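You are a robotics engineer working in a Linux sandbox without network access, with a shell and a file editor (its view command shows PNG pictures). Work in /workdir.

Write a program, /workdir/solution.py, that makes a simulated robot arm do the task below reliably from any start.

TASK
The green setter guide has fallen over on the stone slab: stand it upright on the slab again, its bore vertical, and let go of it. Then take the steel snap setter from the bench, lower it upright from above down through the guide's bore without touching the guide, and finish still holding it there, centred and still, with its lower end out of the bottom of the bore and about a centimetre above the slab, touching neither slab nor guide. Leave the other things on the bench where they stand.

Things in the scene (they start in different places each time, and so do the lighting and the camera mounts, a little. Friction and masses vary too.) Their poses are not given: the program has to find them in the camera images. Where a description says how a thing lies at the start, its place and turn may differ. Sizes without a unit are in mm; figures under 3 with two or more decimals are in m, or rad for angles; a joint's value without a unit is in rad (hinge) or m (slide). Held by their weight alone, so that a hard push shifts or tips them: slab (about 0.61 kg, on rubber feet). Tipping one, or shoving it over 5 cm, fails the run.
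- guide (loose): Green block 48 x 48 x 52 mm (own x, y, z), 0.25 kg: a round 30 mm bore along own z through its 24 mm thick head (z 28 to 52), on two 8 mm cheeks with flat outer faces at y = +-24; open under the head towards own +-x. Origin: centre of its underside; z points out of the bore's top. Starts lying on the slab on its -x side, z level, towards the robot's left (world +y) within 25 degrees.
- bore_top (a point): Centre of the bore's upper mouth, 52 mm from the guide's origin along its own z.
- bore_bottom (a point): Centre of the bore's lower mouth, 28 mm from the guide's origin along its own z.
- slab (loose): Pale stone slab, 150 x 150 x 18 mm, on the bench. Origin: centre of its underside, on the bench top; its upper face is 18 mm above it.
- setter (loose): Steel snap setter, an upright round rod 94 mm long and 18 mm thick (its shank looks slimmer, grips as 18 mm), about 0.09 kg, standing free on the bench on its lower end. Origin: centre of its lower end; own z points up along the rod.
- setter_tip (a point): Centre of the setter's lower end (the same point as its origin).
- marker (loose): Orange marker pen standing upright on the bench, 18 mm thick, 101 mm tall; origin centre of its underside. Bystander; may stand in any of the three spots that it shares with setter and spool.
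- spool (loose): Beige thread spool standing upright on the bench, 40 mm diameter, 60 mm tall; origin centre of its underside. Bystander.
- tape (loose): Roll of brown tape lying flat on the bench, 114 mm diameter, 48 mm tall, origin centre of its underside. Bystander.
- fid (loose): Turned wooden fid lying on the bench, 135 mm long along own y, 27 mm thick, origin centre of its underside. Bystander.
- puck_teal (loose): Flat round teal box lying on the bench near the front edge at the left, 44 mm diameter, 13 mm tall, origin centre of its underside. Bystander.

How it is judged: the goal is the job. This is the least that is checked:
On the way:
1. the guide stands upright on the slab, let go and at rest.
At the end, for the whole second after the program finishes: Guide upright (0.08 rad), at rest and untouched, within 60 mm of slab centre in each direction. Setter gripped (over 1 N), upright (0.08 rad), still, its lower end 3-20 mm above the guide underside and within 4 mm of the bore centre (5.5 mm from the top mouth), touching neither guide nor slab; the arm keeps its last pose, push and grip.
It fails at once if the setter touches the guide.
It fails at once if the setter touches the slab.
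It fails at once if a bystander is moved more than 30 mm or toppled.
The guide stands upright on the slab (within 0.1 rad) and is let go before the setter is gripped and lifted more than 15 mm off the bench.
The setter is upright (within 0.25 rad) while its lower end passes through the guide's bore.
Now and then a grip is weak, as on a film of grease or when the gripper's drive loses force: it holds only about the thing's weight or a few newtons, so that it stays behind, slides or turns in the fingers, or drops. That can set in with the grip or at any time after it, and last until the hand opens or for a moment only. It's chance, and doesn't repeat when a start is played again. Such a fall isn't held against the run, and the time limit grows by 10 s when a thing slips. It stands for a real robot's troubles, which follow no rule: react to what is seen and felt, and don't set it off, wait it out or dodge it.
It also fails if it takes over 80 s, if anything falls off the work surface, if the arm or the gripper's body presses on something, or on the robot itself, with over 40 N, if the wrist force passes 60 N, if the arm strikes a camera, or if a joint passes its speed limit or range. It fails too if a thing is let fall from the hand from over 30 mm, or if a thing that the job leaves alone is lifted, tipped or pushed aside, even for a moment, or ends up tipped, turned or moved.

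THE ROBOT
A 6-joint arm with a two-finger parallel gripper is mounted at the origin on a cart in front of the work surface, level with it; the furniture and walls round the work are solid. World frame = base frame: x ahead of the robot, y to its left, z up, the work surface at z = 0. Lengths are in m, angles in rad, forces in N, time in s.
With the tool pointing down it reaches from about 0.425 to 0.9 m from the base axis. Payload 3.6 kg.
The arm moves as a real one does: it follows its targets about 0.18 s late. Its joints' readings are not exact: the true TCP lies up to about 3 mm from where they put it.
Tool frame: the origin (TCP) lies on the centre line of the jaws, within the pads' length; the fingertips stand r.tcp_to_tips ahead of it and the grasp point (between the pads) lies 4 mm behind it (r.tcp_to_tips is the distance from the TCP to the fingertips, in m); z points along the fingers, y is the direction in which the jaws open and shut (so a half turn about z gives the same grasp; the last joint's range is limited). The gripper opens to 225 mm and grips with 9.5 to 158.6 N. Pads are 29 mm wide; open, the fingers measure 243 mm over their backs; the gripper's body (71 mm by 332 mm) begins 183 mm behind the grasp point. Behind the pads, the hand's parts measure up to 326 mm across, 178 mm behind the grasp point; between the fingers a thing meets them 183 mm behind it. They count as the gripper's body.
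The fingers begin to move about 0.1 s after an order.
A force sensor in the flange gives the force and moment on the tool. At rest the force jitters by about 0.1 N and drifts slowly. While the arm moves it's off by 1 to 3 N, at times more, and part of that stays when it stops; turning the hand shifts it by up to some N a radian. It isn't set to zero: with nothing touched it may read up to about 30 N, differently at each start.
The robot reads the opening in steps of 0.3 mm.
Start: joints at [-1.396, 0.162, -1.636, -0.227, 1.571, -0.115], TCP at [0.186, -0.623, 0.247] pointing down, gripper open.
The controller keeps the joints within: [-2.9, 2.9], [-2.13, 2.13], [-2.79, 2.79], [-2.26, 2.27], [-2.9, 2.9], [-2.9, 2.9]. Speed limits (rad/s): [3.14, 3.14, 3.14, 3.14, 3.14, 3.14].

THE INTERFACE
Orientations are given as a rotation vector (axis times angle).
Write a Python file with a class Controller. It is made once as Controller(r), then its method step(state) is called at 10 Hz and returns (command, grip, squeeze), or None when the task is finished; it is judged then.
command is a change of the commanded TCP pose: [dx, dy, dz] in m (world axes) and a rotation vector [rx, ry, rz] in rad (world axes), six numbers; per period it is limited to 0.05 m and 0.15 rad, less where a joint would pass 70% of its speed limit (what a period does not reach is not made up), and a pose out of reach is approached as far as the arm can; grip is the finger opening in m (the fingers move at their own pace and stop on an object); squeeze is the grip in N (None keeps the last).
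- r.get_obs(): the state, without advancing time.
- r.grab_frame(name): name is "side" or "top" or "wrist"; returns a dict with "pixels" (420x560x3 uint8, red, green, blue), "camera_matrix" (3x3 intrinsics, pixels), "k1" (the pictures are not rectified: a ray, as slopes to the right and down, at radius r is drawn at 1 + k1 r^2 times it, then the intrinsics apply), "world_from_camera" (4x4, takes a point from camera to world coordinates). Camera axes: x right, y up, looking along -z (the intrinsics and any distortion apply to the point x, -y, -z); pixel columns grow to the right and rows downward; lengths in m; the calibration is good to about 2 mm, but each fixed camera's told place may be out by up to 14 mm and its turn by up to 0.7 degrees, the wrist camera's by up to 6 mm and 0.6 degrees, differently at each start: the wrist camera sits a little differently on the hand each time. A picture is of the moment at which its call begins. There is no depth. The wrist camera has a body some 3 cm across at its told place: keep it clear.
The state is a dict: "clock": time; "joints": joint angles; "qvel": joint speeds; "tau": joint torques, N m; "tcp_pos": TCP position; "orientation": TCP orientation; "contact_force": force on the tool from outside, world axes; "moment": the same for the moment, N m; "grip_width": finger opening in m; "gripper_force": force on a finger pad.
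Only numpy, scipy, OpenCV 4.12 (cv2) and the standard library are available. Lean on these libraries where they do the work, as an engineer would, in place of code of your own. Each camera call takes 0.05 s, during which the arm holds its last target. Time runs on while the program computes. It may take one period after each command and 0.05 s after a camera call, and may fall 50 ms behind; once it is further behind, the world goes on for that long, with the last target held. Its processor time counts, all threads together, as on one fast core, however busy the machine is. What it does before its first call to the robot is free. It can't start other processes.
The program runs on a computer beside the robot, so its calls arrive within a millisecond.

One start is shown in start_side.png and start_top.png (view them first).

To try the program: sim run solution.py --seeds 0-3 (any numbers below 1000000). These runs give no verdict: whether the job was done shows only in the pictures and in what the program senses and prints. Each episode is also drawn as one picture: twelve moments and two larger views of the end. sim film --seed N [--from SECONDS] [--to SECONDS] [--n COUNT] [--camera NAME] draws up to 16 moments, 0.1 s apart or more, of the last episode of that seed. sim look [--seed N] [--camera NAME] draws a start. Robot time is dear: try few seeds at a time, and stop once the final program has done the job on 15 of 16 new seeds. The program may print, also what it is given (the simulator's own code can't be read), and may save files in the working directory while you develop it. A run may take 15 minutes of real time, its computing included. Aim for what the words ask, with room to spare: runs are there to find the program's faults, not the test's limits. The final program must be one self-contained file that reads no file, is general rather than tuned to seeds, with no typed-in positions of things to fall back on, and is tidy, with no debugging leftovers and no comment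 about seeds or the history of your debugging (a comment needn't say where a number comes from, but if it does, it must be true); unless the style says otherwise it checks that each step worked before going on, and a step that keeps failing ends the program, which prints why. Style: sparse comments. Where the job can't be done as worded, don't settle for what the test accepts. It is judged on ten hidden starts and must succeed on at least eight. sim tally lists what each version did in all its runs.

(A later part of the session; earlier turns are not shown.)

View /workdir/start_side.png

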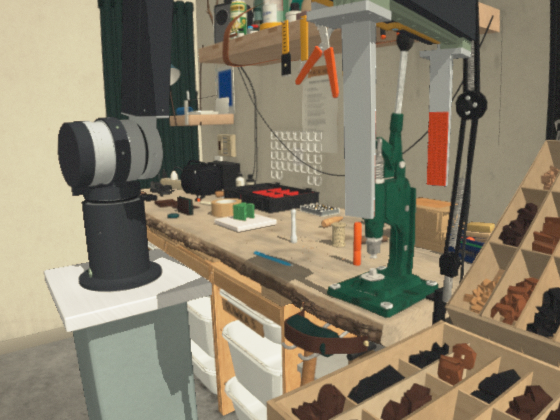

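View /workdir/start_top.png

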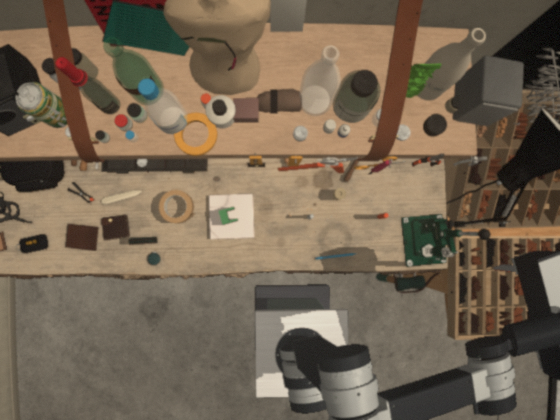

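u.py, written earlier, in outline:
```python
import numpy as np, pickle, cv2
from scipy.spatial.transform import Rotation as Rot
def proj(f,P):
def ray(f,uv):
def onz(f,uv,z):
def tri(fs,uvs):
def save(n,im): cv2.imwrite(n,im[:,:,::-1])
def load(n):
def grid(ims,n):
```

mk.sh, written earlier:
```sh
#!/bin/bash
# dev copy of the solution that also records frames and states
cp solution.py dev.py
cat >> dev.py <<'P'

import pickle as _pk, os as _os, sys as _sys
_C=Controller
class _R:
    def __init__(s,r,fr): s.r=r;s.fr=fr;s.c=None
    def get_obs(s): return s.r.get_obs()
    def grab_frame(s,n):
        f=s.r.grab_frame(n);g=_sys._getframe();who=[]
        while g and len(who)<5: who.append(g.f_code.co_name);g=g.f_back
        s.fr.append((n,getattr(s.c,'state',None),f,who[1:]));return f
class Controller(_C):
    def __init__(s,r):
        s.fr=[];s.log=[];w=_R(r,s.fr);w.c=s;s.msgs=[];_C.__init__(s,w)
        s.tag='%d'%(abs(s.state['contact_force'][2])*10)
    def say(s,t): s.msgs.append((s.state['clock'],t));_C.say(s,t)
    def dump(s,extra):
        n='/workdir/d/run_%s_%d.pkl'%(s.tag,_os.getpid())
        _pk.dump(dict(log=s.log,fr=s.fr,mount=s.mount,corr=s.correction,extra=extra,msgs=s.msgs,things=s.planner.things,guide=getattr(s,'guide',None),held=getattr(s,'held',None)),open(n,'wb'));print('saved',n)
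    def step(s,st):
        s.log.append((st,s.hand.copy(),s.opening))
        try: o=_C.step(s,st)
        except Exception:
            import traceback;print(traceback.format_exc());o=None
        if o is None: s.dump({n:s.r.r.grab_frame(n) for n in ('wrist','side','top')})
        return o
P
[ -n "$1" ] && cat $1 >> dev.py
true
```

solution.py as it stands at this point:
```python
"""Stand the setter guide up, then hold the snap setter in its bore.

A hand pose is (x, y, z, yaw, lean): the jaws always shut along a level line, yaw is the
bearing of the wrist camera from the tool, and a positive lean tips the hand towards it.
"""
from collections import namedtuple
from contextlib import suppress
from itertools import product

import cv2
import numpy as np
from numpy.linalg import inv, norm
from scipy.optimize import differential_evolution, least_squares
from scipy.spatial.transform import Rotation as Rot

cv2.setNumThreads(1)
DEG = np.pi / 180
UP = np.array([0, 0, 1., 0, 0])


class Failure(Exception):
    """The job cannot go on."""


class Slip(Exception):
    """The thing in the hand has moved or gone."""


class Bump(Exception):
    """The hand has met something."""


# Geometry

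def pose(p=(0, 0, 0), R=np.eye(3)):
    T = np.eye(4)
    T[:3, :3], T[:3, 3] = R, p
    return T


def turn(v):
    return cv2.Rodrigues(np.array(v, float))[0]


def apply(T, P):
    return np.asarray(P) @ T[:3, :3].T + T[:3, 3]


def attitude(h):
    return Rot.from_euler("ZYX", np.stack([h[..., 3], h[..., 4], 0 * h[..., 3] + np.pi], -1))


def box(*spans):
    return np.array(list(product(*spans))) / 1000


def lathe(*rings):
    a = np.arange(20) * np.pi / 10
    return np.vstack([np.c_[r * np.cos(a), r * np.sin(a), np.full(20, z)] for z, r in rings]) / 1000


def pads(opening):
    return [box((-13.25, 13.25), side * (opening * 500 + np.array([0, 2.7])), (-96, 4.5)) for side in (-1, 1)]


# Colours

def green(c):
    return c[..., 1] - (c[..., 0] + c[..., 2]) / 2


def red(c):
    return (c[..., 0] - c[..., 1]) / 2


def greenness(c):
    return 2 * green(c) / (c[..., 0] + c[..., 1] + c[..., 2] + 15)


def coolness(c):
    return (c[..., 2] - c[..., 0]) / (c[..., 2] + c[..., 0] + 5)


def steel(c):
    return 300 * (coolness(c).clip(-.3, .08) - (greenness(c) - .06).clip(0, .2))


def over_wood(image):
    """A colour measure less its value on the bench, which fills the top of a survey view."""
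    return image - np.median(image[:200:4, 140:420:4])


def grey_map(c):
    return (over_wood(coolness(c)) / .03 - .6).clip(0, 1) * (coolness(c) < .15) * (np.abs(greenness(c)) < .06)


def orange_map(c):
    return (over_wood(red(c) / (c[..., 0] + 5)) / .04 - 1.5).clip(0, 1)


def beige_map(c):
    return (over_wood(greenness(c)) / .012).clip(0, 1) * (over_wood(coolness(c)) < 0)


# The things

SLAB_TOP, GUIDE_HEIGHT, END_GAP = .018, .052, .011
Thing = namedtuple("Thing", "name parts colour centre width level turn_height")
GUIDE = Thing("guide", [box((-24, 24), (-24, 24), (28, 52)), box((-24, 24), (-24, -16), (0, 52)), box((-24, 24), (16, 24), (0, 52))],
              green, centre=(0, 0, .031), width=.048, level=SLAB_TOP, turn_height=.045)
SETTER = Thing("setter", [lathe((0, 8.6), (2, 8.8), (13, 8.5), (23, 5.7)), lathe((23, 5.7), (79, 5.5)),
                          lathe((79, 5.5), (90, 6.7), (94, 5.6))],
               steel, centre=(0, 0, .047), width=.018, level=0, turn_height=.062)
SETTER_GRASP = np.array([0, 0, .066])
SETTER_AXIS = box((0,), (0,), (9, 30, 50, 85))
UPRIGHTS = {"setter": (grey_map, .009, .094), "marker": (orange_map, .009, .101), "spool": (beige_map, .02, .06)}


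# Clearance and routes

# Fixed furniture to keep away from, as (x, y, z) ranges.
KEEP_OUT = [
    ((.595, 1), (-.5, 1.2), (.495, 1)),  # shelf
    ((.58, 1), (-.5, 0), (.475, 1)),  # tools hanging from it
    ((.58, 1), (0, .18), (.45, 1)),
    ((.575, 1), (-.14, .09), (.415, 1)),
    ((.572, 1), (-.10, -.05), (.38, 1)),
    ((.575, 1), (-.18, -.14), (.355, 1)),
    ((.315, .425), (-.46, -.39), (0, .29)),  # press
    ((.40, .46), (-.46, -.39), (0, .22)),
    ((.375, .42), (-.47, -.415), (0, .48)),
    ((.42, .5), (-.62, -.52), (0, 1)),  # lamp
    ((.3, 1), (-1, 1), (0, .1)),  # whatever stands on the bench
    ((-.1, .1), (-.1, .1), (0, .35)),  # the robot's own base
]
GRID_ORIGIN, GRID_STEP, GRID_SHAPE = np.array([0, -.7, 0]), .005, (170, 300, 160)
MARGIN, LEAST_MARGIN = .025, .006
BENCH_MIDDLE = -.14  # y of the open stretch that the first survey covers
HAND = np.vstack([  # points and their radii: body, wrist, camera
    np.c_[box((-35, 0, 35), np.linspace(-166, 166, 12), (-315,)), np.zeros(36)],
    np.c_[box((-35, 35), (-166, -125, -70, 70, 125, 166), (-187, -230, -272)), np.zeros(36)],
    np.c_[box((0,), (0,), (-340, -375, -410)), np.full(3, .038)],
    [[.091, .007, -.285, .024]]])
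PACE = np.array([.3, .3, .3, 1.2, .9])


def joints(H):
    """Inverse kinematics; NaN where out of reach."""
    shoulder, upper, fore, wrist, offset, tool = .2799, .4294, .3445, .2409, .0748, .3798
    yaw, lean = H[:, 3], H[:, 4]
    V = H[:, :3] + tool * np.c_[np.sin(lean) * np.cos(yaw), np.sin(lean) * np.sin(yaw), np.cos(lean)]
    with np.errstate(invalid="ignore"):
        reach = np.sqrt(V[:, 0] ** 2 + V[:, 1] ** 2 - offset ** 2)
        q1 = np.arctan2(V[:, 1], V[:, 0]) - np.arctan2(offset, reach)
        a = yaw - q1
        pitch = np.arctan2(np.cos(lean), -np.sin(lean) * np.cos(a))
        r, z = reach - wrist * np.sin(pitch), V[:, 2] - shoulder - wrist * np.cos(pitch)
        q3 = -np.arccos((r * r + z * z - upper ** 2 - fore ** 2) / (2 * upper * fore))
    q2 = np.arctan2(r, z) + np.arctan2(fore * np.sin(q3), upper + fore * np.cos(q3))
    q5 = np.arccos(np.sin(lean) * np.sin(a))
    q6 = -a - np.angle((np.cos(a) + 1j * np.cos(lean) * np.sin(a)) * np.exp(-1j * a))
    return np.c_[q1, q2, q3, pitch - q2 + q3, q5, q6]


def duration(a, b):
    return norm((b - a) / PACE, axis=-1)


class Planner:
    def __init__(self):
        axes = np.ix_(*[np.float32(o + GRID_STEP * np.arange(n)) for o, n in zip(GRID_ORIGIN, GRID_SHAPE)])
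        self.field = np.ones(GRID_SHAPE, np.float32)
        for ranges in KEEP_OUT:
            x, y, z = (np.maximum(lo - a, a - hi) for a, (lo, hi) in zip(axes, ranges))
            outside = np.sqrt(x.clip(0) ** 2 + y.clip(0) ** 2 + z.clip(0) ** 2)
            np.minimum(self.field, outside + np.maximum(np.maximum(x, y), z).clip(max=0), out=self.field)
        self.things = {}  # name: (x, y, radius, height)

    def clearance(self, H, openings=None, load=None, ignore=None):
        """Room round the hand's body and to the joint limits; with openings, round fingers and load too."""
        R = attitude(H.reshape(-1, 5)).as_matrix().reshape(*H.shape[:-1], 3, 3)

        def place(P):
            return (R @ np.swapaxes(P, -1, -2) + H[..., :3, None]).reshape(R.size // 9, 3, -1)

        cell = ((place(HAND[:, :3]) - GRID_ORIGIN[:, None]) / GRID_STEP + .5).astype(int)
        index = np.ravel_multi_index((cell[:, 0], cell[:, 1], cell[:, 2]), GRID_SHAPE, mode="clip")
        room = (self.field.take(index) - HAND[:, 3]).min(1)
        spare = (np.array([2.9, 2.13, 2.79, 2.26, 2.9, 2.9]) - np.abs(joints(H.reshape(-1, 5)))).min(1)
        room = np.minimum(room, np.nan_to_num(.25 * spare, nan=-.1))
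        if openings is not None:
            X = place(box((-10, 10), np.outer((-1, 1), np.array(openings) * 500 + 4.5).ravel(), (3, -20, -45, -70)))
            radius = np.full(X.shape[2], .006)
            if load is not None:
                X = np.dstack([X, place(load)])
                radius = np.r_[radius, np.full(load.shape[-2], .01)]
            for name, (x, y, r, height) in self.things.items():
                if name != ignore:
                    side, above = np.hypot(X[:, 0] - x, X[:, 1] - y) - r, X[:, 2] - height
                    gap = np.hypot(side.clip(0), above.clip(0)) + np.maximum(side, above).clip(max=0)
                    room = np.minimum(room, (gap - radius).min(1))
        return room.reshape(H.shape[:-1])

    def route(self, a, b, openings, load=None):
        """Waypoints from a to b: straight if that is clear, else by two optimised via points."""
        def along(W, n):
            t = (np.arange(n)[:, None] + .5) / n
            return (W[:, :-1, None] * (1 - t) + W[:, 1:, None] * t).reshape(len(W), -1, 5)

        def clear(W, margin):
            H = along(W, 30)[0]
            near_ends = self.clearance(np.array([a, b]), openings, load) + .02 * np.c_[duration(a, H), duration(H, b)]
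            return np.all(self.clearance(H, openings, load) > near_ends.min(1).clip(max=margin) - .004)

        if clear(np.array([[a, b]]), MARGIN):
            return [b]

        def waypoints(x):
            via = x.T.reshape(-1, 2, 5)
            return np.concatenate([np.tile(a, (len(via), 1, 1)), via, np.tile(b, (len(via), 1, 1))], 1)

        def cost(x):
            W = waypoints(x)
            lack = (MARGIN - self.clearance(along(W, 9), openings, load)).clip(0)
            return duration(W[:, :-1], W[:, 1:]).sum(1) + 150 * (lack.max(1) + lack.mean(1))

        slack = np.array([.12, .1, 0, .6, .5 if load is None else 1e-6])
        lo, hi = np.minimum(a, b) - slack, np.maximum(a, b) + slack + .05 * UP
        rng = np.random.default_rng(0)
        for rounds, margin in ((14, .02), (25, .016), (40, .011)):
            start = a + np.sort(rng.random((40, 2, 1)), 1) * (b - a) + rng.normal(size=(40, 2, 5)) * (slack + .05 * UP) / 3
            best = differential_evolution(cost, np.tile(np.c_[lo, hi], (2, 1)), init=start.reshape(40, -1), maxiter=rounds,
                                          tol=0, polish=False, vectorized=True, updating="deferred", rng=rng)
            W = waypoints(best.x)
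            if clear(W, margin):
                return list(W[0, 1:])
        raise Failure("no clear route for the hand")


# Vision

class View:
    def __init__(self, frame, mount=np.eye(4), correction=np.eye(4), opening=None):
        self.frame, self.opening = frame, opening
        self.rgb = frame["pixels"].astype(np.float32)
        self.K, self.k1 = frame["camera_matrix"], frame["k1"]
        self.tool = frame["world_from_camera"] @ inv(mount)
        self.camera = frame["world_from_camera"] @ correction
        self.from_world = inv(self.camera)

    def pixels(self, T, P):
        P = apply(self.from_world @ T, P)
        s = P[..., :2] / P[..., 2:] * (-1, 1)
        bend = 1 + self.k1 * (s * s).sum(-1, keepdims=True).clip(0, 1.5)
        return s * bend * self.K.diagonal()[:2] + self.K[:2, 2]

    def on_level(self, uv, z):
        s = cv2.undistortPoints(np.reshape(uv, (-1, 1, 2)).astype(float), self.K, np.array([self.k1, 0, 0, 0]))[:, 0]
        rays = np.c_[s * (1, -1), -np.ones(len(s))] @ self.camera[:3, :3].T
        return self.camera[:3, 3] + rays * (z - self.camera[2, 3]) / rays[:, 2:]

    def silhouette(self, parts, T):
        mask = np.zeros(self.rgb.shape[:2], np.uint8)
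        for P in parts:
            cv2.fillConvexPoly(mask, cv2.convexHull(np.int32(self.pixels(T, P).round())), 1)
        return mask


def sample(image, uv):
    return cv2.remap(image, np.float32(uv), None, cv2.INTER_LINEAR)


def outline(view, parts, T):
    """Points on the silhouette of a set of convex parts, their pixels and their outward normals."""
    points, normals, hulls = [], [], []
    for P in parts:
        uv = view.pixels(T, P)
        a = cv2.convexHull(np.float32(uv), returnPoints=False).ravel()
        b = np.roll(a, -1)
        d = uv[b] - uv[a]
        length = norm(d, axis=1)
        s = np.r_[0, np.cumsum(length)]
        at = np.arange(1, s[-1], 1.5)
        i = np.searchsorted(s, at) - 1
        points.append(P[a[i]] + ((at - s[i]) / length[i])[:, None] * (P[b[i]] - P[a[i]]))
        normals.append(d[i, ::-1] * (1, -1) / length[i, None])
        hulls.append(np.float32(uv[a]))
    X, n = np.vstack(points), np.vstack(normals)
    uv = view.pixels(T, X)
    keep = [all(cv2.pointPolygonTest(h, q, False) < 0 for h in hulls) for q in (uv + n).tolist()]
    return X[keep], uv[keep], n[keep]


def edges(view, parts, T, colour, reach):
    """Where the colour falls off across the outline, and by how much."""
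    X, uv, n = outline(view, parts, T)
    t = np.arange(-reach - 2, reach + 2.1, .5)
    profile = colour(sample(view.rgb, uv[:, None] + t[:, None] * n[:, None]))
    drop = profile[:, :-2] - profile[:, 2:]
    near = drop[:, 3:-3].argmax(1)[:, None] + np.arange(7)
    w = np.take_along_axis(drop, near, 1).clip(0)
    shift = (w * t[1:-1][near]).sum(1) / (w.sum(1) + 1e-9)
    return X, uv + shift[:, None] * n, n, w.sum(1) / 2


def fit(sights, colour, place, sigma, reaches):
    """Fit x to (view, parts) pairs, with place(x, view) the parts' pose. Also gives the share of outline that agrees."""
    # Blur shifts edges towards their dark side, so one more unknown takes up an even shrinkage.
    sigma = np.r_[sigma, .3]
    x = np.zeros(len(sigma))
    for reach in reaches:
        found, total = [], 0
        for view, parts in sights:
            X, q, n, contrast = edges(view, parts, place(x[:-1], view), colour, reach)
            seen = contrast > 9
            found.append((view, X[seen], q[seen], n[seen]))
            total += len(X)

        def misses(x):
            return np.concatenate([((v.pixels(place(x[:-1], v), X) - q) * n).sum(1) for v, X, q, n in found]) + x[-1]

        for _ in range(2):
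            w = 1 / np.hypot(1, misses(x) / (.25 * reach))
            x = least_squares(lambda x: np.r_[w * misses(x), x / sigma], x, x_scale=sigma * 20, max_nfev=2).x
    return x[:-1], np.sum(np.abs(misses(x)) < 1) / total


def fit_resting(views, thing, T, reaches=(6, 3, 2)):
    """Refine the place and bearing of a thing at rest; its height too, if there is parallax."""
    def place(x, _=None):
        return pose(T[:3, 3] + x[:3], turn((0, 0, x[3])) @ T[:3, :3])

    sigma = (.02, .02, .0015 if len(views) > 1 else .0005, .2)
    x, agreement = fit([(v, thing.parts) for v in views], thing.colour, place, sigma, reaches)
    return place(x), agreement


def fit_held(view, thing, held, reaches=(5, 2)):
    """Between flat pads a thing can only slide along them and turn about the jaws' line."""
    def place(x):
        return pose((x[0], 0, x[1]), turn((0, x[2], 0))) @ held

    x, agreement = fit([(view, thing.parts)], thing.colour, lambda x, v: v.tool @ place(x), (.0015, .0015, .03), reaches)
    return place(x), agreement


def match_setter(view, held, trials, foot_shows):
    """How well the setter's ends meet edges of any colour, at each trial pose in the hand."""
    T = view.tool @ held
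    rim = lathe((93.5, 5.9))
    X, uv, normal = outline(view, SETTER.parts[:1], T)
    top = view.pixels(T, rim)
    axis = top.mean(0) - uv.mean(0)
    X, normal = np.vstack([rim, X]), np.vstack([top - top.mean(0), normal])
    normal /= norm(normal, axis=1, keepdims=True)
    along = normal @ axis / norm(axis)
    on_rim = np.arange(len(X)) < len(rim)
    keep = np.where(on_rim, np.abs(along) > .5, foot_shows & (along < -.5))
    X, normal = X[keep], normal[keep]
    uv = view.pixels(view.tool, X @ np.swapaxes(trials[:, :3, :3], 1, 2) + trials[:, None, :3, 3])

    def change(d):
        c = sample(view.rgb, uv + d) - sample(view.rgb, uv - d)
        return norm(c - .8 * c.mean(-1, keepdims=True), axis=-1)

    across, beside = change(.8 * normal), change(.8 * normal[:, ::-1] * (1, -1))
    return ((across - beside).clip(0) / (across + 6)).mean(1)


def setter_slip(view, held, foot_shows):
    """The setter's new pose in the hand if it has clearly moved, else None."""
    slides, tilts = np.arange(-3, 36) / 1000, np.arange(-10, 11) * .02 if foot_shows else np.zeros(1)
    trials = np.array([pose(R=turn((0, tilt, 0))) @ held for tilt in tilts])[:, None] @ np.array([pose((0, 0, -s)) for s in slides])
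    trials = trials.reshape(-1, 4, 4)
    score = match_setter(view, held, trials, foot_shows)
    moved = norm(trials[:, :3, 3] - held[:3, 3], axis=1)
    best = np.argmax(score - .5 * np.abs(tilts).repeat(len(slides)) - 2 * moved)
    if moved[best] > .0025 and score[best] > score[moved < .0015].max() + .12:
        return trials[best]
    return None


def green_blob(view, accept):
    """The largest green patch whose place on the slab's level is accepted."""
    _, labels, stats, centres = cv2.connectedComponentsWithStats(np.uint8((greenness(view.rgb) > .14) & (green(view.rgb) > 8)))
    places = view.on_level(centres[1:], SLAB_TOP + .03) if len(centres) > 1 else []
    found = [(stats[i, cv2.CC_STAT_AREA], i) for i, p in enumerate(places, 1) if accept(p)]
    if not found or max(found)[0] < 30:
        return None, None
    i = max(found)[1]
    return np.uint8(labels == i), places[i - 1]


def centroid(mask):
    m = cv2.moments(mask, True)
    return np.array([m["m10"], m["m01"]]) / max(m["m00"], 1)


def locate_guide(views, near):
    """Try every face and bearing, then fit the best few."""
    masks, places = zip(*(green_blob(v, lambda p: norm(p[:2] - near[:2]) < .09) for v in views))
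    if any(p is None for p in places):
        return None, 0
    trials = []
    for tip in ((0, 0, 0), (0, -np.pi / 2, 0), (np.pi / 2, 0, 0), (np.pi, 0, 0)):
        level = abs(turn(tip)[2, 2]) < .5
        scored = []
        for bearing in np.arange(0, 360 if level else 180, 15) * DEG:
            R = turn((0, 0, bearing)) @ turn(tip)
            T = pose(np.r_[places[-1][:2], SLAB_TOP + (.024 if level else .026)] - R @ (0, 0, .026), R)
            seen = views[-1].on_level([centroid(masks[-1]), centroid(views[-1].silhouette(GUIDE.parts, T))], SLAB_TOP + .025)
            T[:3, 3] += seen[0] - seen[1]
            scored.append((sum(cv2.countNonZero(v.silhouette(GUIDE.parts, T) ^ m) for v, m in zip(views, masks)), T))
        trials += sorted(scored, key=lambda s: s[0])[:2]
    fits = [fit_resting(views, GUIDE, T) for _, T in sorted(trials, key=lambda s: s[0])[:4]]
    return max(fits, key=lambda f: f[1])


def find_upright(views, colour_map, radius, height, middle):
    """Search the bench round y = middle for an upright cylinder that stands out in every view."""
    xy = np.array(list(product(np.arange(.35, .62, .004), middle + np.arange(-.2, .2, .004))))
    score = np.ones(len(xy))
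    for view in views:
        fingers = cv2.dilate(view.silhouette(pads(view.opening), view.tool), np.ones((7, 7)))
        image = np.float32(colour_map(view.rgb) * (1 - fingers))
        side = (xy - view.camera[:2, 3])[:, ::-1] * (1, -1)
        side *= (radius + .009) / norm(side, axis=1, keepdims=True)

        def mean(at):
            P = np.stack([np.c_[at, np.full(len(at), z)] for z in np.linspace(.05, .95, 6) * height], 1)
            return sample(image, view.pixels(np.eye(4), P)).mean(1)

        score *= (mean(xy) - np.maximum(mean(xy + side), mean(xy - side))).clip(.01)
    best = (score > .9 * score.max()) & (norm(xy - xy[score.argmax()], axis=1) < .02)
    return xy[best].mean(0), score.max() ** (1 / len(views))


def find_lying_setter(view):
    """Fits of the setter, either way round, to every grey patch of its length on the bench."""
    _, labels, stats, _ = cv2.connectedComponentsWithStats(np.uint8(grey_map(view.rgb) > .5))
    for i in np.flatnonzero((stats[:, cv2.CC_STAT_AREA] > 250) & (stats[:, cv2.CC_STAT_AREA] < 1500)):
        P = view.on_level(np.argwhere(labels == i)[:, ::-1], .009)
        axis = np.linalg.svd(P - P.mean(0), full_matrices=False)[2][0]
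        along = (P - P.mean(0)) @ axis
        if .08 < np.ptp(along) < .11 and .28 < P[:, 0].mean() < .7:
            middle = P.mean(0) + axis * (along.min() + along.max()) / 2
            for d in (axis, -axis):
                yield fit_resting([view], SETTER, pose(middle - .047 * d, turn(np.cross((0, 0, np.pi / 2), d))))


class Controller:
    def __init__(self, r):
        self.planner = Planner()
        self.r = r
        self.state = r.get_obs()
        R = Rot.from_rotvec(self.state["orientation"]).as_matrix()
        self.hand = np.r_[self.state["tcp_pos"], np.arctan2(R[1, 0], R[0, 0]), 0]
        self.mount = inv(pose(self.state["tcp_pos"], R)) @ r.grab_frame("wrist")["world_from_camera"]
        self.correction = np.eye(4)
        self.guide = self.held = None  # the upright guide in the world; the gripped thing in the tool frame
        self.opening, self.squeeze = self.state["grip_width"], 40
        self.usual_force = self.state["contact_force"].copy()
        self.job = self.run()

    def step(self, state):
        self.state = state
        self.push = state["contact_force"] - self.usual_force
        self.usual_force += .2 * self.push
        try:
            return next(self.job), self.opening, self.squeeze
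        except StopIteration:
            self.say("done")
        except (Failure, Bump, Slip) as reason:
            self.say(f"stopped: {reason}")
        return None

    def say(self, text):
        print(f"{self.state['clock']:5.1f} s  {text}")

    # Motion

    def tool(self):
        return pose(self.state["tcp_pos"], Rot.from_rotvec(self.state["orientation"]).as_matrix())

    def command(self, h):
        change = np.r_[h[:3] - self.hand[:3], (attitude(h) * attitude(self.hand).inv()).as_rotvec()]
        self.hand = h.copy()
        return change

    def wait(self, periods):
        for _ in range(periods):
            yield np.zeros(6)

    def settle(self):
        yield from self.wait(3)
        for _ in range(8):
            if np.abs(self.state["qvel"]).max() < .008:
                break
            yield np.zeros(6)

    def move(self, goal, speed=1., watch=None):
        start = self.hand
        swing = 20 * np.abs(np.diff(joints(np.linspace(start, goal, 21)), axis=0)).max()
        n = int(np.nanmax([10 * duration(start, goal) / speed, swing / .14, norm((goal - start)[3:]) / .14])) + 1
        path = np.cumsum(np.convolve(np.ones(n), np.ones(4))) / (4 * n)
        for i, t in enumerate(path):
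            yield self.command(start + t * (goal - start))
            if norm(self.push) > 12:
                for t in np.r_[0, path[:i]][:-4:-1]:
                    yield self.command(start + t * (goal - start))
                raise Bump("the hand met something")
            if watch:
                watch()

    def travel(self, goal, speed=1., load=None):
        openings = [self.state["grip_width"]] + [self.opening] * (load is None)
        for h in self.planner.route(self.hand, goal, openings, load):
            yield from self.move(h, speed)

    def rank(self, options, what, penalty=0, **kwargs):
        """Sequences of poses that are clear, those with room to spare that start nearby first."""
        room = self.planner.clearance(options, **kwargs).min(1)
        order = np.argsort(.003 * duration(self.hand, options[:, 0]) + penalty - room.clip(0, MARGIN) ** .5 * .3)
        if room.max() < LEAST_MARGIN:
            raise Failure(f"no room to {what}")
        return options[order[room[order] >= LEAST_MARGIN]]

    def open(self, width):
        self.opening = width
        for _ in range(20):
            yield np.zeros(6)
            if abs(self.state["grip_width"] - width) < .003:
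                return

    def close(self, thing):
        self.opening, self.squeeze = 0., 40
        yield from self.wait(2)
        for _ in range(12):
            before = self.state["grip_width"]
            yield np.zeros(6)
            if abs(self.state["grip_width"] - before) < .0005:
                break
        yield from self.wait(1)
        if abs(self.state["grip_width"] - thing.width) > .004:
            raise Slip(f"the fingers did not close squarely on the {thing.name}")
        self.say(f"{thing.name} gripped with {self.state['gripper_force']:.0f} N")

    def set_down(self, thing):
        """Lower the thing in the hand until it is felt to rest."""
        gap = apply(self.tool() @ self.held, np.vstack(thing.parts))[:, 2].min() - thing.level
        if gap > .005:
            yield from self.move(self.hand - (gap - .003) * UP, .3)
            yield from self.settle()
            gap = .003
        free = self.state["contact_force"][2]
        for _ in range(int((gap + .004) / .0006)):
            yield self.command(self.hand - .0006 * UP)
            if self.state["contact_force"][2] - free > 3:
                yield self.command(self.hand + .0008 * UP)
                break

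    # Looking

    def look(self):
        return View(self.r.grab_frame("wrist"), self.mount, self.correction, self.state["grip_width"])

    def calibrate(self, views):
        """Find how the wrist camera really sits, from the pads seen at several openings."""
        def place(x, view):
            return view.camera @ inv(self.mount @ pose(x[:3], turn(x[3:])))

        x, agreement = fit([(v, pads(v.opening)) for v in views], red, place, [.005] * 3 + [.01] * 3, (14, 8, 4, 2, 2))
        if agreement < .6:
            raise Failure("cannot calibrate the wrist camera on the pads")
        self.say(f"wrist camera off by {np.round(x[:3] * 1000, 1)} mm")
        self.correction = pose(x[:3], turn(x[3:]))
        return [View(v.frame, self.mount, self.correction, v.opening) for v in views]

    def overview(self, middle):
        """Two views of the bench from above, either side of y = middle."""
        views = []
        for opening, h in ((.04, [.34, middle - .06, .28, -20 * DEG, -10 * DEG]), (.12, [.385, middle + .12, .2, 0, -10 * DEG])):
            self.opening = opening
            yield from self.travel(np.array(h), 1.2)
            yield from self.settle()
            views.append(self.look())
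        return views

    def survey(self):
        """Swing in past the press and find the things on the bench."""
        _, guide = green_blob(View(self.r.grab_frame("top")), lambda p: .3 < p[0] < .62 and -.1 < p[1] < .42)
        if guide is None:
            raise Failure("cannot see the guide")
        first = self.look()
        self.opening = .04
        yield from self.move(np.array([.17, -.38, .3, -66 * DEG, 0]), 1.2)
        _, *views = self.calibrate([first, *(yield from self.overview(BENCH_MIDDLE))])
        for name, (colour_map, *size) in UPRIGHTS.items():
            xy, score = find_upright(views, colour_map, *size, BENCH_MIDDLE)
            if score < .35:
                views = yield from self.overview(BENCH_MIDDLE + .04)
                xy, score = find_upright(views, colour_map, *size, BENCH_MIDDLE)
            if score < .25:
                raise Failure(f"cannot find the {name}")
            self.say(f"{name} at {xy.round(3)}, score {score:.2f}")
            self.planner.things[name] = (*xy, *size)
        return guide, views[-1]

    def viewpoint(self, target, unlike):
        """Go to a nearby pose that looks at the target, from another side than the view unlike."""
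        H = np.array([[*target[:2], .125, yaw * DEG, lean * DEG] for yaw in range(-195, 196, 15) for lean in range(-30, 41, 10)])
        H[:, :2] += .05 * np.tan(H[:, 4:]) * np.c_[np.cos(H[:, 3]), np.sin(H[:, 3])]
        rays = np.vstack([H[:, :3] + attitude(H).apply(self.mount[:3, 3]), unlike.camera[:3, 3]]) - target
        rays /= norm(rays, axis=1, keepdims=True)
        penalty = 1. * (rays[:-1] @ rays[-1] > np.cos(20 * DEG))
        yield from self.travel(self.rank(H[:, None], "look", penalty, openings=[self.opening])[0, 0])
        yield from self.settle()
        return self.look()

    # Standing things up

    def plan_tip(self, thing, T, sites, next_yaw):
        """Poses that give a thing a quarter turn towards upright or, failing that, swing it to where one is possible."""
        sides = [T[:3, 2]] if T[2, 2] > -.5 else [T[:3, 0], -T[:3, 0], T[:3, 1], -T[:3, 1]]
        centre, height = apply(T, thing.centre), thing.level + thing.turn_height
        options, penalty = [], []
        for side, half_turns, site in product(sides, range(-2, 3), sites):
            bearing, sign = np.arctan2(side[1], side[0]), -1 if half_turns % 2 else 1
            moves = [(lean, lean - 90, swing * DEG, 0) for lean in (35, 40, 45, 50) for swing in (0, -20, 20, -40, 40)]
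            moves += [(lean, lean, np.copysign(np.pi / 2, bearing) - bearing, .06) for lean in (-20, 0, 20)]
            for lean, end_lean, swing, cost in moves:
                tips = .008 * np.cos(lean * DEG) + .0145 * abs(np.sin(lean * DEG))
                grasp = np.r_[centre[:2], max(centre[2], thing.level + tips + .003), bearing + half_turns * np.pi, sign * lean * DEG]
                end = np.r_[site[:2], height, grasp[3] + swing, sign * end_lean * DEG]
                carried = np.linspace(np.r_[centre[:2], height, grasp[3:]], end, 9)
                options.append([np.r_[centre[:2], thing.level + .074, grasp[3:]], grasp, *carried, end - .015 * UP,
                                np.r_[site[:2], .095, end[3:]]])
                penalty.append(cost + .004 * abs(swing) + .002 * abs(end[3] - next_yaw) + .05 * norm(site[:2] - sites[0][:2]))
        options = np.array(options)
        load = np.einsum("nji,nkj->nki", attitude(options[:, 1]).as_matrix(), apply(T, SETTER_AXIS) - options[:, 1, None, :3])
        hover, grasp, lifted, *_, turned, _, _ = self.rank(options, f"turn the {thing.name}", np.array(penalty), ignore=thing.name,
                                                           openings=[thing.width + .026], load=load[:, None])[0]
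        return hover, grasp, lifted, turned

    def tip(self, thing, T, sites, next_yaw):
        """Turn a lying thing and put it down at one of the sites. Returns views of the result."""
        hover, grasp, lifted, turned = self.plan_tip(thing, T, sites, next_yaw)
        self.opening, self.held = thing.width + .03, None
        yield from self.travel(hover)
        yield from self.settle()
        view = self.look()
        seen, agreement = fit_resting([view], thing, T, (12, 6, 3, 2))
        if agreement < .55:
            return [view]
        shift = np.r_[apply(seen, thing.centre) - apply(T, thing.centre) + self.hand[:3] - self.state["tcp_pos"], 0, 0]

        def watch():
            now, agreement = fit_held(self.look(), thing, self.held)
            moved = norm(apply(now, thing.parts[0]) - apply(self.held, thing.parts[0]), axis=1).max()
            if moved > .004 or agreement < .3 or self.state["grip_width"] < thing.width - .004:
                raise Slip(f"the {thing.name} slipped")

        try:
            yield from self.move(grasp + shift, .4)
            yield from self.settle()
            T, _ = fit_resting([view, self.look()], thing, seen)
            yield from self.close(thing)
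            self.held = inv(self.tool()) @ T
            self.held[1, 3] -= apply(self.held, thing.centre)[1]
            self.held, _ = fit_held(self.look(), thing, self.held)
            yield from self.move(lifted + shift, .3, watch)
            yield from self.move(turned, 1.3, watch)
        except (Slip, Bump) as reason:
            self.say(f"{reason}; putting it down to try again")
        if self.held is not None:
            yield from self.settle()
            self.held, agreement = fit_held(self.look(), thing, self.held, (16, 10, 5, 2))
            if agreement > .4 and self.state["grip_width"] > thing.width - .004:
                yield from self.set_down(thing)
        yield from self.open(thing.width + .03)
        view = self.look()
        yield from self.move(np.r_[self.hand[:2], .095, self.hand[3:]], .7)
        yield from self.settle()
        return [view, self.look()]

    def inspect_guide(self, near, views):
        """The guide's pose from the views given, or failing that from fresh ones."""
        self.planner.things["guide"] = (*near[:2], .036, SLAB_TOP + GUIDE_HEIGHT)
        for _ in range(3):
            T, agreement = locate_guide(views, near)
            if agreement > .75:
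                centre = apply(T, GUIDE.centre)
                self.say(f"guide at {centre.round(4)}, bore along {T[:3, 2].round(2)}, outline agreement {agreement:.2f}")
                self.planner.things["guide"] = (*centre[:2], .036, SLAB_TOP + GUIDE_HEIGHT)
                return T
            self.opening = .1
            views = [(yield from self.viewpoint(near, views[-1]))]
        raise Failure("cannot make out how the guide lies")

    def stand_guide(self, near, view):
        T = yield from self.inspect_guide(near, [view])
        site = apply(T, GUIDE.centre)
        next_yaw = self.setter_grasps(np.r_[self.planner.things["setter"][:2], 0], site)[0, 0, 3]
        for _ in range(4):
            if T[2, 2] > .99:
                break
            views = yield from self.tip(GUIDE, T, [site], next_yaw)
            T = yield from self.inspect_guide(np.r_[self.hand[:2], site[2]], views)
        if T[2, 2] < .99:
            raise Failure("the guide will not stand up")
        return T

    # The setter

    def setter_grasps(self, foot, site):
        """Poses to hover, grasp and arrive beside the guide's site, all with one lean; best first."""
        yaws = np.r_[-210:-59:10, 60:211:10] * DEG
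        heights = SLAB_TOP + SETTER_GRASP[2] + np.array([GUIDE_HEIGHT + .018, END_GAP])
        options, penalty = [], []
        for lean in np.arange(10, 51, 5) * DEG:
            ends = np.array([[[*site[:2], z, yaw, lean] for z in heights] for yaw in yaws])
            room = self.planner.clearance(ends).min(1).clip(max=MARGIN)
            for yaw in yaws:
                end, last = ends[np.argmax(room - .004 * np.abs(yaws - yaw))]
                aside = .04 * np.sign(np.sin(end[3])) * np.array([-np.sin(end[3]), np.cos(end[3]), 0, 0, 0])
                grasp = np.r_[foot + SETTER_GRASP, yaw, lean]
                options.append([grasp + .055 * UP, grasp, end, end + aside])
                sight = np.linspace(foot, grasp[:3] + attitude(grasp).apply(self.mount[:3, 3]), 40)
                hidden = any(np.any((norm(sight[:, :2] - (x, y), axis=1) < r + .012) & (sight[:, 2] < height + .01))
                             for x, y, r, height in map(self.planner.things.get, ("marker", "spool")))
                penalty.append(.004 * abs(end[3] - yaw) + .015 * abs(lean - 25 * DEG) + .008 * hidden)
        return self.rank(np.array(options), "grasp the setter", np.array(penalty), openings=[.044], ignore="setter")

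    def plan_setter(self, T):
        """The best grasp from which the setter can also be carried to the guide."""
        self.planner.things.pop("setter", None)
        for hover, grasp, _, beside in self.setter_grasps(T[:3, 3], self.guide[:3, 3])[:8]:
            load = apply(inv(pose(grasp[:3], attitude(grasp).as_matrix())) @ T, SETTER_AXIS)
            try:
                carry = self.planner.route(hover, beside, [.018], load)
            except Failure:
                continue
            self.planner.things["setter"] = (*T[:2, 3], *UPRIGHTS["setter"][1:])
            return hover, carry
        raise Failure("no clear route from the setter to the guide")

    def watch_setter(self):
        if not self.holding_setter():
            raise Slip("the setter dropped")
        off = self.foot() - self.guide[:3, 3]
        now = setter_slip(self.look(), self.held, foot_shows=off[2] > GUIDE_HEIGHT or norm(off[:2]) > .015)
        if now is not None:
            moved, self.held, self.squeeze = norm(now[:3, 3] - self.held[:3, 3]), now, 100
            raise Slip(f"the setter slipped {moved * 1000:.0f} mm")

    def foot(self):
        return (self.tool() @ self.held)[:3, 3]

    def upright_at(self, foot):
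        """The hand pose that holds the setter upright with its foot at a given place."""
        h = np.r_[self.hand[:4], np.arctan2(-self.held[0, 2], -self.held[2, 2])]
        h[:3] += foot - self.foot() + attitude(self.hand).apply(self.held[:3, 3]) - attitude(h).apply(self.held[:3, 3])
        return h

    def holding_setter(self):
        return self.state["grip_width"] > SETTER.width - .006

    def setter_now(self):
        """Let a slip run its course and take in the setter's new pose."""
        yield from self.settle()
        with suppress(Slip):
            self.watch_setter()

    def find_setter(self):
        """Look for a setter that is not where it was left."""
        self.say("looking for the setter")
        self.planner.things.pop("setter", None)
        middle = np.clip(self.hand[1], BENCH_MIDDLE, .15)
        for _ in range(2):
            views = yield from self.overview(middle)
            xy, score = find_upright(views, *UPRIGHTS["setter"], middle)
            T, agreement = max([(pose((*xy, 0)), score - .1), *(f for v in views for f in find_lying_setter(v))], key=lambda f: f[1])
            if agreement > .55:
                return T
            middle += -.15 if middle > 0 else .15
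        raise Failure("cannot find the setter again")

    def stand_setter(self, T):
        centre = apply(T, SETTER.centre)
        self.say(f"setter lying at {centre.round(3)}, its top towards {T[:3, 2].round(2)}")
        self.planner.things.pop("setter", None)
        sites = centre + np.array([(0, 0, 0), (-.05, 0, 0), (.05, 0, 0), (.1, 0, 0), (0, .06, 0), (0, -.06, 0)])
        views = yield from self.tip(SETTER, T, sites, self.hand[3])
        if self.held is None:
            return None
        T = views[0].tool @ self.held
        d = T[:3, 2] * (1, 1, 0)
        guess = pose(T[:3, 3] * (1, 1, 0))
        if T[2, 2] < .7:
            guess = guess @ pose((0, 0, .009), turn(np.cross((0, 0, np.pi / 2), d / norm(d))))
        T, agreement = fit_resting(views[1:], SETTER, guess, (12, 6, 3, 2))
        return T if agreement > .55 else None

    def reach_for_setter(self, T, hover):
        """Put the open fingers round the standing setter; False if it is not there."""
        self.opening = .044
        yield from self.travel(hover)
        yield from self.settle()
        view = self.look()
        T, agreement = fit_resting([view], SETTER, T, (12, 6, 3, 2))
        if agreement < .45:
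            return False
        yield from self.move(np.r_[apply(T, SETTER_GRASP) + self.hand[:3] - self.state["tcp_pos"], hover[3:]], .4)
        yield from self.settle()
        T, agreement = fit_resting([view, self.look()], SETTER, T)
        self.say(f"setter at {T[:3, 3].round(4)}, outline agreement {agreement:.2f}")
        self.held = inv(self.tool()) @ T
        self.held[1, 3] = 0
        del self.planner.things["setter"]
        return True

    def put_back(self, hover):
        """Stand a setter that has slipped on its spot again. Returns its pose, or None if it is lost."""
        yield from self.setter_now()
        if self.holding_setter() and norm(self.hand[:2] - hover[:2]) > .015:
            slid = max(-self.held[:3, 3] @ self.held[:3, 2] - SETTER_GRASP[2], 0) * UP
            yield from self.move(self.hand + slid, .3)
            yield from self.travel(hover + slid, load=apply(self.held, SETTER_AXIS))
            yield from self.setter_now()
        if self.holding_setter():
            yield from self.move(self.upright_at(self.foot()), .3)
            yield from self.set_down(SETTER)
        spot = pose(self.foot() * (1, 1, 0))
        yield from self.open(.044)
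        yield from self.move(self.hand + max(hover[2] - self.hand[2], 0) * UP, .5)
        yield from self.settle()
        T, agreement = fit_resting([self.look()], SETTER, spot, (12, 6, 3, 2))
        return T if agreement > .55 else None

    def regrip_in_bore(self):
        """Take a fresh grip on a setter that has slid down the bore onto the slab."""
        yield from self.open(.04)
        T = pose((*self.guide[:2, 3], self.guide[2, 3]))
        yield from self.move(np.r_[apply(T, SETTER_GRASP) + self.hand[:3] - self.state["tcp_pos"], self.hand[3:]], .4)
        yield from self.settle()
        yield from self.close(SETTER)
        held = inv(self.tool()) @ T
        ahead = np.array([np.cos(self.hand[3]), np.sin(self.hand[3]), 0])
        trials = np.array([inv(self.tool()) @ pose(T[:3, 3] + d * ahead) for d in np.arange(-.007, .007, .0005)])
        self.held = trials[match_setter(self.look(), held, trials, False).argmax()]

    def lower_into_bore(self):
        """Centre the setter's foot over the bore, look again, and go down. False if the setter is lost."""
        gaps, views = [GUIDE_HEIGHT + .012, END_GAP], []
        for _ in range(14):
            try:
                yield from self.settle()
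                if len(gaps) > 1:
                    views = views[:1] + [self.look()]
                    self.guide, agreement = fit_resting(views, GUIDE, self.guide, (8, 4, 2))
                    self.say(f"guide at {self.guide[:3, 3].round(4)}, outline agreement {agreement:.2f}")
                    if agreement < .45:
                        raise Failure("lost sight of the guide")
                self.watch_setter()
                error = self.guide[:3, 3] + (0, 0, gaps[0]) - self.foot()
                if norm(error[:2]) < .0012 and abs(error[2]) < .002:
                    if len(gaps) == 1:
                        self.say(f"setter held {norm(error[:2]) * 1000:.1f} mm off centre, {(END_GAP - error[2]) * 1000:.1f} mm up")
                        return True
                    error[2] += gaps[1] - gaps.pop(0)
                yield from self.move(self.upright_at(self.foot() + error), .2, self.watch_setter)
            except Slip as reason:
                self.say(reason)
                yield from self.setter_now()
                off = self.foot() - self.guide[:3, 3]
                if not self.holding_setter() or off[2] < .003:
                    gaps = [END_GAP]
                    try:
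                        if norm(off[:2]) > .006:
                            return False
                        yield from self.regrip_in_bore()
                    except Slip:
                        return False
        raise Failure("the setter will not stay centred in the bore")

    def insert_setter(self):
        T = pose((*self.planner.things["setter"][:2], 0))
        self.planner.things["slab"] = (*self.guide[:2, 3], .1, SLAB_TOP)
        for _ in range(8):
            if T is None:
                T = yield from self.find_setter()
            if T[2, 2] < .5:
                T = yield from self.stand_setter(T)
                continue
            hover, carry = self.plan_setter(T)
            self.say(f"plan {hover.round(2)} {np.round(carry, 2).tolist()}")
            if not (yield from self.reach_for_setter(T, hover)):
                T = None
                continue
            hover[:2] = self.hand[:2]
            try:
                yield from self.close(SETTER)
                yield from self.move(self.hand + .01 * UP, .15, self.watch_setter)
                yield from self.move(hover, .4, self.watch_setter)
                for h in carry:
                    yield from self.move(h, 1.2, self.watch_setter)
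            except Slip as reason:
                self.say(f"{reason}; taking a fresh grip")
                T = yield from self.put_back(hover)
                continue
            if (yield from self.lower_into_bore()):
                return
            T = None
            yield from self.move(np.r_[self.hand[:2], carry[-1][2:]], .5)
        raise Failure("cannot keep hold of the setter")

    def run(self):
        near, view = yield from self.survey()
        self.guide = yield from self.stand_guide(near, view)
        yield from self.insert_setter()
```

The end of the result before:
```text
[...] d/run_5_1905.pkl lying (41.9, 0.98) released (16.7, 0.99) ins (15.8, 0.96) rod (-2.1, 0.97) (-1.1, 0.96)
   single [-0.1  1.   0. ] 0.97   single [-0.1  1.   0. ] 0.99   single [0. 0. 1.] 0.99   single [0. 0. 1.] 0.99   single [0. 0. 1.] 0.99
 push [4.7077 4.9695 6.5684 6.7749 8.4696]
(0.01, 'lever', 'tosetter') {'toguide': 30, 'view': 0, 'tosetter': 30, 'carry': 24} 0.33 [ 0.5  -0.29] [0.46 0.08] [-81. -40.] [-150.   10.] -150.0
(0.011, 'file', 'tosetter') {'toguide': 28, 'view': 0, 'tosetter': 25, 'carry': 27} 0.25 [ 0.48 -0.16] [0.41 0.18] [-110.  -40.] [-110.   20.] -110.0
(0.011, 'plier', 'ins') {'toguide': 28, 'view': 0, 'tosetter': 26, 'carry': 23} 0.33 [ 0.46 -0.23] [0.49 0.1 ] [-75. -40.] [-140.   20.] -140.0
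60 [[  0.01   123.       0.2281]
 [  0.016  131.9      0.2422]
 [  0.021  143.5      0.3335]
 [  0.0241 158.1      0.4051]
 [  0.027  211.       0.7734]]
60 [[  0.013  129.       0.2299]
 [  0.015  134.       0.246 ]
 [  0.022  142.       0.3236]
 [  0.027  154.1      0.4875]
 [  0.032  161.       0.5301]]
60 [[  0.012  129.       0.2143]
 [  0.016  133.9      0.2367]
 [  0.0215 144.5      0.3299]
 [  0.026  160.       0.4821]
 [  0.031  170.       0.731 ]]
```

```bash
cd /workdir; python3 - <<'E'
s=open('solution.py').read()
def rp(a,b,n=1):
    global s
    assert s.count(a)==n,(a,s.count(a))
    s=s.replace(a,b)
rp("class Controller:",'''class ForceOffset:
    """Kalman filter for the force sensor's offset: one part fixed in the world, one turning with the hand."""

    def __init__(self):
        self.x, self.P = np.zeros(6), 400 * np.eye(6)

    def surprise(self, force, R):
        H = np.c_[np.eye(3), R]
        self.P += np.diag([.15] * 3 + [.02] * 3)
        miss = force - H @ self.x
        gain = self.P @ H.T @ inv(H @ self.P @ H.T + 3 * np.eye(3))
        self.x += gain @ miss
        self.P -= gain @ H @ self.P
        return miss


class Controller:''')
rp('''        self.usual_force = self.state["contact_force"].copy()
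''','''        self.offset = ForceOffset()
        self.push = self.offset.surprise(self.state["contact_force"], R)
''')
rp('''        self.push = state["contact_force"] - self.usual_force
        self.usual_force += .2 * self.push
''','''        self.push = self.offset.surprise(state["contact_force"], self.tool()[:3, :3])
''')
rp(".28 < P[:, 0].mean() < .7",".28 < P[:, 0].mean() < .63")
rp("norm(self.push) > 12","norm(self.push) > 14")
open('solution.py','w').write(s)
E
cat > push.py <<'E'
from u import *
import glob,sys
from solution import *
for n in sorted(glob.glob('d/run_*'),key=lambda n:int(n.split('_')[-1][:-4])):
    D=pickle.load(open(n,'rb'));k=ForceOffset()
    m=np.array([(norm(k.surprise(st['contact_force'],Rot.from_rotvec(st['orientation']).as_matrix())),st['clock']) for st,_,_ in D['log']])[1:]
    print(n,m[np.argsort(-m[:,0])[:4]].round(1).tolist())
E
python3 push.py; mkdir -p d/old; mv d/run_* d/old; ./mk.sh; sim run dev.py --seeds 10-15; python3 push.py
```

```text
d/run_57_1902.pkl [[8.2, 17.0], [6.0, 17.2], [5.7, 11.4], [5.6, 7.8]]
d/run_190_1903.pkl [[9.6, 23.5], [9.1, 16.1], [8.2, 16.0], [6.9, 16.2]]
d/run_5_1905.pkl [[8.4, 16.8], [6.6, 16.9], [6.6, 16.7], [4.7, 0.8]]
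seed 10: ran (35.34 s, 1.64 s of it while the program computed)
  peaks (forces smoothed over 0.04 s; joint_speed as a share of its limit): {'wrist_N': 4.05, 'joint_speed': 0.34}
  printed:
      4.6 s  wrist camera off by [3.3 1.9 4.7] mm
      4.6 s  setter at [ 0.422 -0.083], score 1.00
      4.6 s  marker at [ 0.448 -0.215], score 1.00
      4.6 s  spool at [ 0.501 -0.141], score 0.95
      4.6 s  guide at [0.4679 0.1938 0.0419], bore along [-0.14  0.99  0.  ], outline agreement 0.96
     10.7 s  guide gripped with 40 N
     18.1 s  guide at [0.4681 0.1958 0.0488], bore along [0. 0. 1.], outline agreement 0.98
     18.1 s  plan [ 0.42 -0.08  0.12  1.57  0.7 ] [[0.43, 0.2, 0.15, 1.57, 0.7]]
     24.4 s  setter at [ 0.4217 -0.0852 -0.0009], outline agreement 0.98
     25.1 s  setter gripped with 40 N
     29.2 s  guide at [0.4676 0.1962 0.0177], outline agreement 1.00
     31.1 s  guide at [0.4675 0.1962 0.018 ], outline agreement 0.96
     33.3 s  setter held 0.2 mm off centre, 11.2 mm up
     33.3 s  done
    saved /workdir/d/run_133_2065.pkl
seed 11: ran (39.03 s, 1.38 s of it while the program computed)
  peaks (forces smoothed over 0.04 s; joint_speed as a share of its limit): {'wrist_N': 5.45, 'joint_speed': 0.35}
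  printed:
      4.6 s  wrist camera off by [-0.7  3.1  4.2] mm
      4.6 s  setter at [ 0.421 -0.311], score 1.00
      4.6 s  marker at [ 0.476 -0.194], score 1.00
      4.6 s  spool at [ 0.423 -0.084], score 1.00
      4.6 s  guide at [0.4123 0.2663 0.0419], bore along [0.05 1.   0.  ], outline agreement 0.99
     10.8 s  guide gripped with 40 N
     18.9 s  guide at [0.4129 0.2661 0.0489], bore along [0. 0. 1.], outline agreement 0.99
     18.9 s  plan [ 0.42 -0.31  0.12  1.92  0.35] [[0.39, -0.3, 0.15, 1.68, 0.35], [0.36, -0.26, 0.16, 1.58, 0.35], [0.38, 0.25, 0.15, 1.92, 0.35]]
     25.4 s  setter at [ 4.190e-01 -3.132e-01 -3.000e-04], outline agreement 0.76
     26.0 s  setter gripped with 40 N
     32.7 s  guide at [0.4124 0.2662 0.0178], outline agreement 0.98
     34.6 s  guide at [0.4126 0.2658 0.0175], outline agreement 0.97
     36.8 s  setter held 0.3 mm off centre, 11.2 mm up
     36.8 s  done
    saved /workdir/d/run_78_2064.pkl
seed 12: ran (42.8 s, 1.35 s of it while the program computed)
  peaks (forces smoothed over 0.04 s; joint_speed as a share of its limit): {'wrist_N': 6.23, 'joint_speed': 0.43}
  printed:
      4.6 s  wrist camera off by [-0.3 -1.5 -3.3] mm
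      4.6 s  setter at [ 0.434 -0.083], score 1.00
      4.6 s  marker at [ 0.524 -0.149], score 1.00
      4.6 s  spool at [ 0.4   -0.269], score 1.00
      4.6 s  guide at [0.4549 0.1813 0.042 ], bore along [0.02 1.   0.  ], outline agreement 0.98
     10.0 s  guide gripped with 40 N
     17.2 s  guide at [0.4561 0.183  0.0486], bore along [0. 0. 1.], outline agreement 0.96
     17.2 s  plan [ 0.43 -0.08  0.12 -2.27  0.35] [[0.43, 0.07, 0.17, -2.25, 0.35], [0.44, 0.14, 0.2, -2.27, 0.35], [0.43, 0.21, 0.15, -2.27, 0.35]]
     21.9 s  setter at [ 0.4352 -0.0853 -0.0005], outline agreement 0.98
     22.6 s  setter gripped with 7 N
     23.3 s  the setter slipped 3 mm; taking a fresh grip
     27.8 s  plan [ 0.44 -0.09  0.12 -2.27  0.35] [[0.43, -0.01, 0.13, -2.23, 0.35], [0.42, 0.08, 0.2, -2.29, 0.35], [0.43, 0.21, 0.15, -2.27, 0.35]]
     30.3 s  setter at [ 0.4363 -0.0863 -0.0006], outline agreement 0.97
     30.9 s  setter gripped with 19 N
     36.5 s  guide at [0.4569 0.1814 0.0174], outline agreement 1.00
     38.4 s  guide at [0.4568 0.1814 0.0173], outline agreement 0.94
     40.6 s  setter held 0.3 mm off centre, 11.1 mm up
     40.6 s  done
    saved /workdir/d/run_43_2066.pkl
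seed 13: ran (35.56 s, 1.26 s of it while the program computed)
  peaks (forces smoothed over 0.04 s; joint_speed as a share of its limit): {'wrist_N': 6.08, 'joint_speed': 0.42}
  printed:
      4.5 s  wrist camera off by [-2.5  1.1 -1.7] mm
      4.5 s  setter at [ 0.545 -0.141], score 1.00
      4.5 s  marker at [ 0.439 -0.23 ], score 1.00
      4.5 s  spool at [ 0.473 -0.041], score 0.94
      4.5 s  guide at [0.472  0.2363 0.0419], bore along [0.03 1.   0.  ], outline agreement 0.98
      9.9 s  guide gripped with 40 N
     17.3 s  guide at [0.4732 0.2373 0.0489], bore along [0. 0. 1.], outline agreement 0.94
     17.3 s  plan [ 0.55 -0.14  0.12 -2.44  0.35] [[0.5, -0.06, 0.16, -2.59, 0.35], [0.49, 0.08, 0.2, -2.66, 0.35], [0.45, 0.27, 0.15, -2.44, 0.35]]
     22.7 s  setter at [ 5.462e-01 -1.441e-01 -1.000e-04], outline agreement 0.99
     23.4 s  setter gripped with 23 N
     29.3 s  guide at [0.4738 0.2363 0.0177], outline agreement 0.99
     31.2 s  guide at [0.4735 0.2362 0.0179], outline agreement 0.91
     33.4 s  setter held 0.2 mm off centre, 11.1 mm up
     33.4 s  done
    saved /workdir/d/run_85_2067.pkl
seed 14: ran (35.88 s, 1.23 s of it while the program computed)
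  peaks (forces smoothed over 0.04 s; joint_speed as a share of its limit): {'wrist_N': 6.59, 'joint_speed': 0.27}
  printed:
      4.5 s  wrist camera off by [-2.   2.3  0.6] mm
      4.5 s  setter at [ 0.48  -0.028], score 1.00
      4.5 s  marker at [ 0.467 -0.218], score 1.00
      4.5 s  spool at [ 0.525 -0.176], score 0.96
      4.5 s  guide at [0.4305 0.2165 0.0419], bore along [-0.29  0.96  0.  ], outline agreement 0.99
     10.8 s  guide gripped with 40 N
     18.3 s  guide at [0.4312 0.2166 0.0483], bore along [0. 0. 1.], outline agreement 0.99
     18.3 s  plan [ 0.48 -0.03  0.12  1.92  0.44] [[0.39, 0.05, 0.14, 1.95, 0.44], [0.33, 0.08, 0.2, 1.87, 0.44], [0.39, 0.2, 0.15, 1.92, 0.44]]
     23.6 s  setter at [ 0.4812 -0.0305 -0.0006], outline agreement 0.97
     24.2 s  setter gripped with 40 N
     29.7 s  guide at [0.4306 0.2163 0.0173], outline agreement 0.99
     31.6 s  guide at [0.431  0.2158 0.0167], outline agreement 0.96
     33.8 s  setter held 0.3 mm off centre, 11.2 mm up
     33.8 s  done
    saved /workdir/d/run_36_2104.pkl
seed 15: ran (34.98 s, 1.28 s of it while the program computed)
  peaks (forces smoothed over 0.04 s; joint_speed as a share of its limit): {'wrist_N': 9.66, 'joint_speed': 0.43}
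  printed:
      4.6 s  wrist camera off by [ 4.9 -1.7 -2.8] mm
      4.6 s  setter at [ 0.424 -0.044], score 0.91
      4.6 s  marker at [ 0.456 -0.222], score 1.00
      4.6 s  spool at [ 0.48  -0.161], score 0.96
      4.6 s  guide at [0.4158 0.1845 0.042 ], bore along [0. 1. 0.], outline agreement 0.82
     10.6 s  guide gripped with 40 N
     17.9 s  guide at [0.4175 0.1865 0.0484], bore along [0. 0. 1.], outline agreement 0.91
     17.9 s  plan [ 0.42 -0.04  0.12 -2.09  0.44] [[0.4, 0.02, 0.17, -2.06, 0.44], [0.36, 0.12, 0.2, -2.0, 0.44], [0.38, 0.2, 0.15, -1.92, 0.44]]
     22.5 s  setter at [ 0.4245 -0.0444 -0.001 ], outline agreement 0.99
     23.2 s  setter gripped with 40 N
     28.8 s  guide at [0.4184 0.1852 0.0173], outline agreement 0.95
     30.7 s  guide at [0.4181 0.1848 0.0179], outline agreement 0.87
     32.9 s  setter held 0.2 mm off centre, 11.2 mm up
     32.9 s  done
    saved /workdir/d/run_61_2113.pkl
seed 10 drawn, picture: /workdir/pics/film_14_10.png
seed 11 drawn, picture: /workdir/pics/film_14_11.png
seed 12 drawn, picture: /workdir/pics/film_14_12.png
seed 13 drawn, picture: /workdir/pics/film_14_13.png
seed 14 drawn, picture: /workdir/pics/film_14_14.png
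seed 15 drawn, picture: /workdir/pics/film_14_15.png
6 run
d/run_78_2064.pkl [[5.6, 17.4], [4.8, 17.5], [4.3, 1.4], [4.2, 1.0]]
d/run_133_2065.pkl [[4.9, 16.6], [4.2, 16.7], [4.1, 1.4], [4.0, 20.4]]
d/run_43_2066.pkl [[7.0, 26.2], [5.8, 15.6], [4.8, 15.7], [4.6, 26.3]]
d/run_85_2067.pkl [[6.6, 15.8], [5.7, 15.9], [4.1, 25.6], [4.1, 15.7]]
d/run_36_2104.pkl [[9.0, 16.8], [7.0, 16.9], [5.5, 11.2], [4.6, 1.4]]
d/run_61_2113.pkl [[9.5, 16.3], [9.4, 23.6], [7.6, 16.2], [7.4, 16.4]]
```

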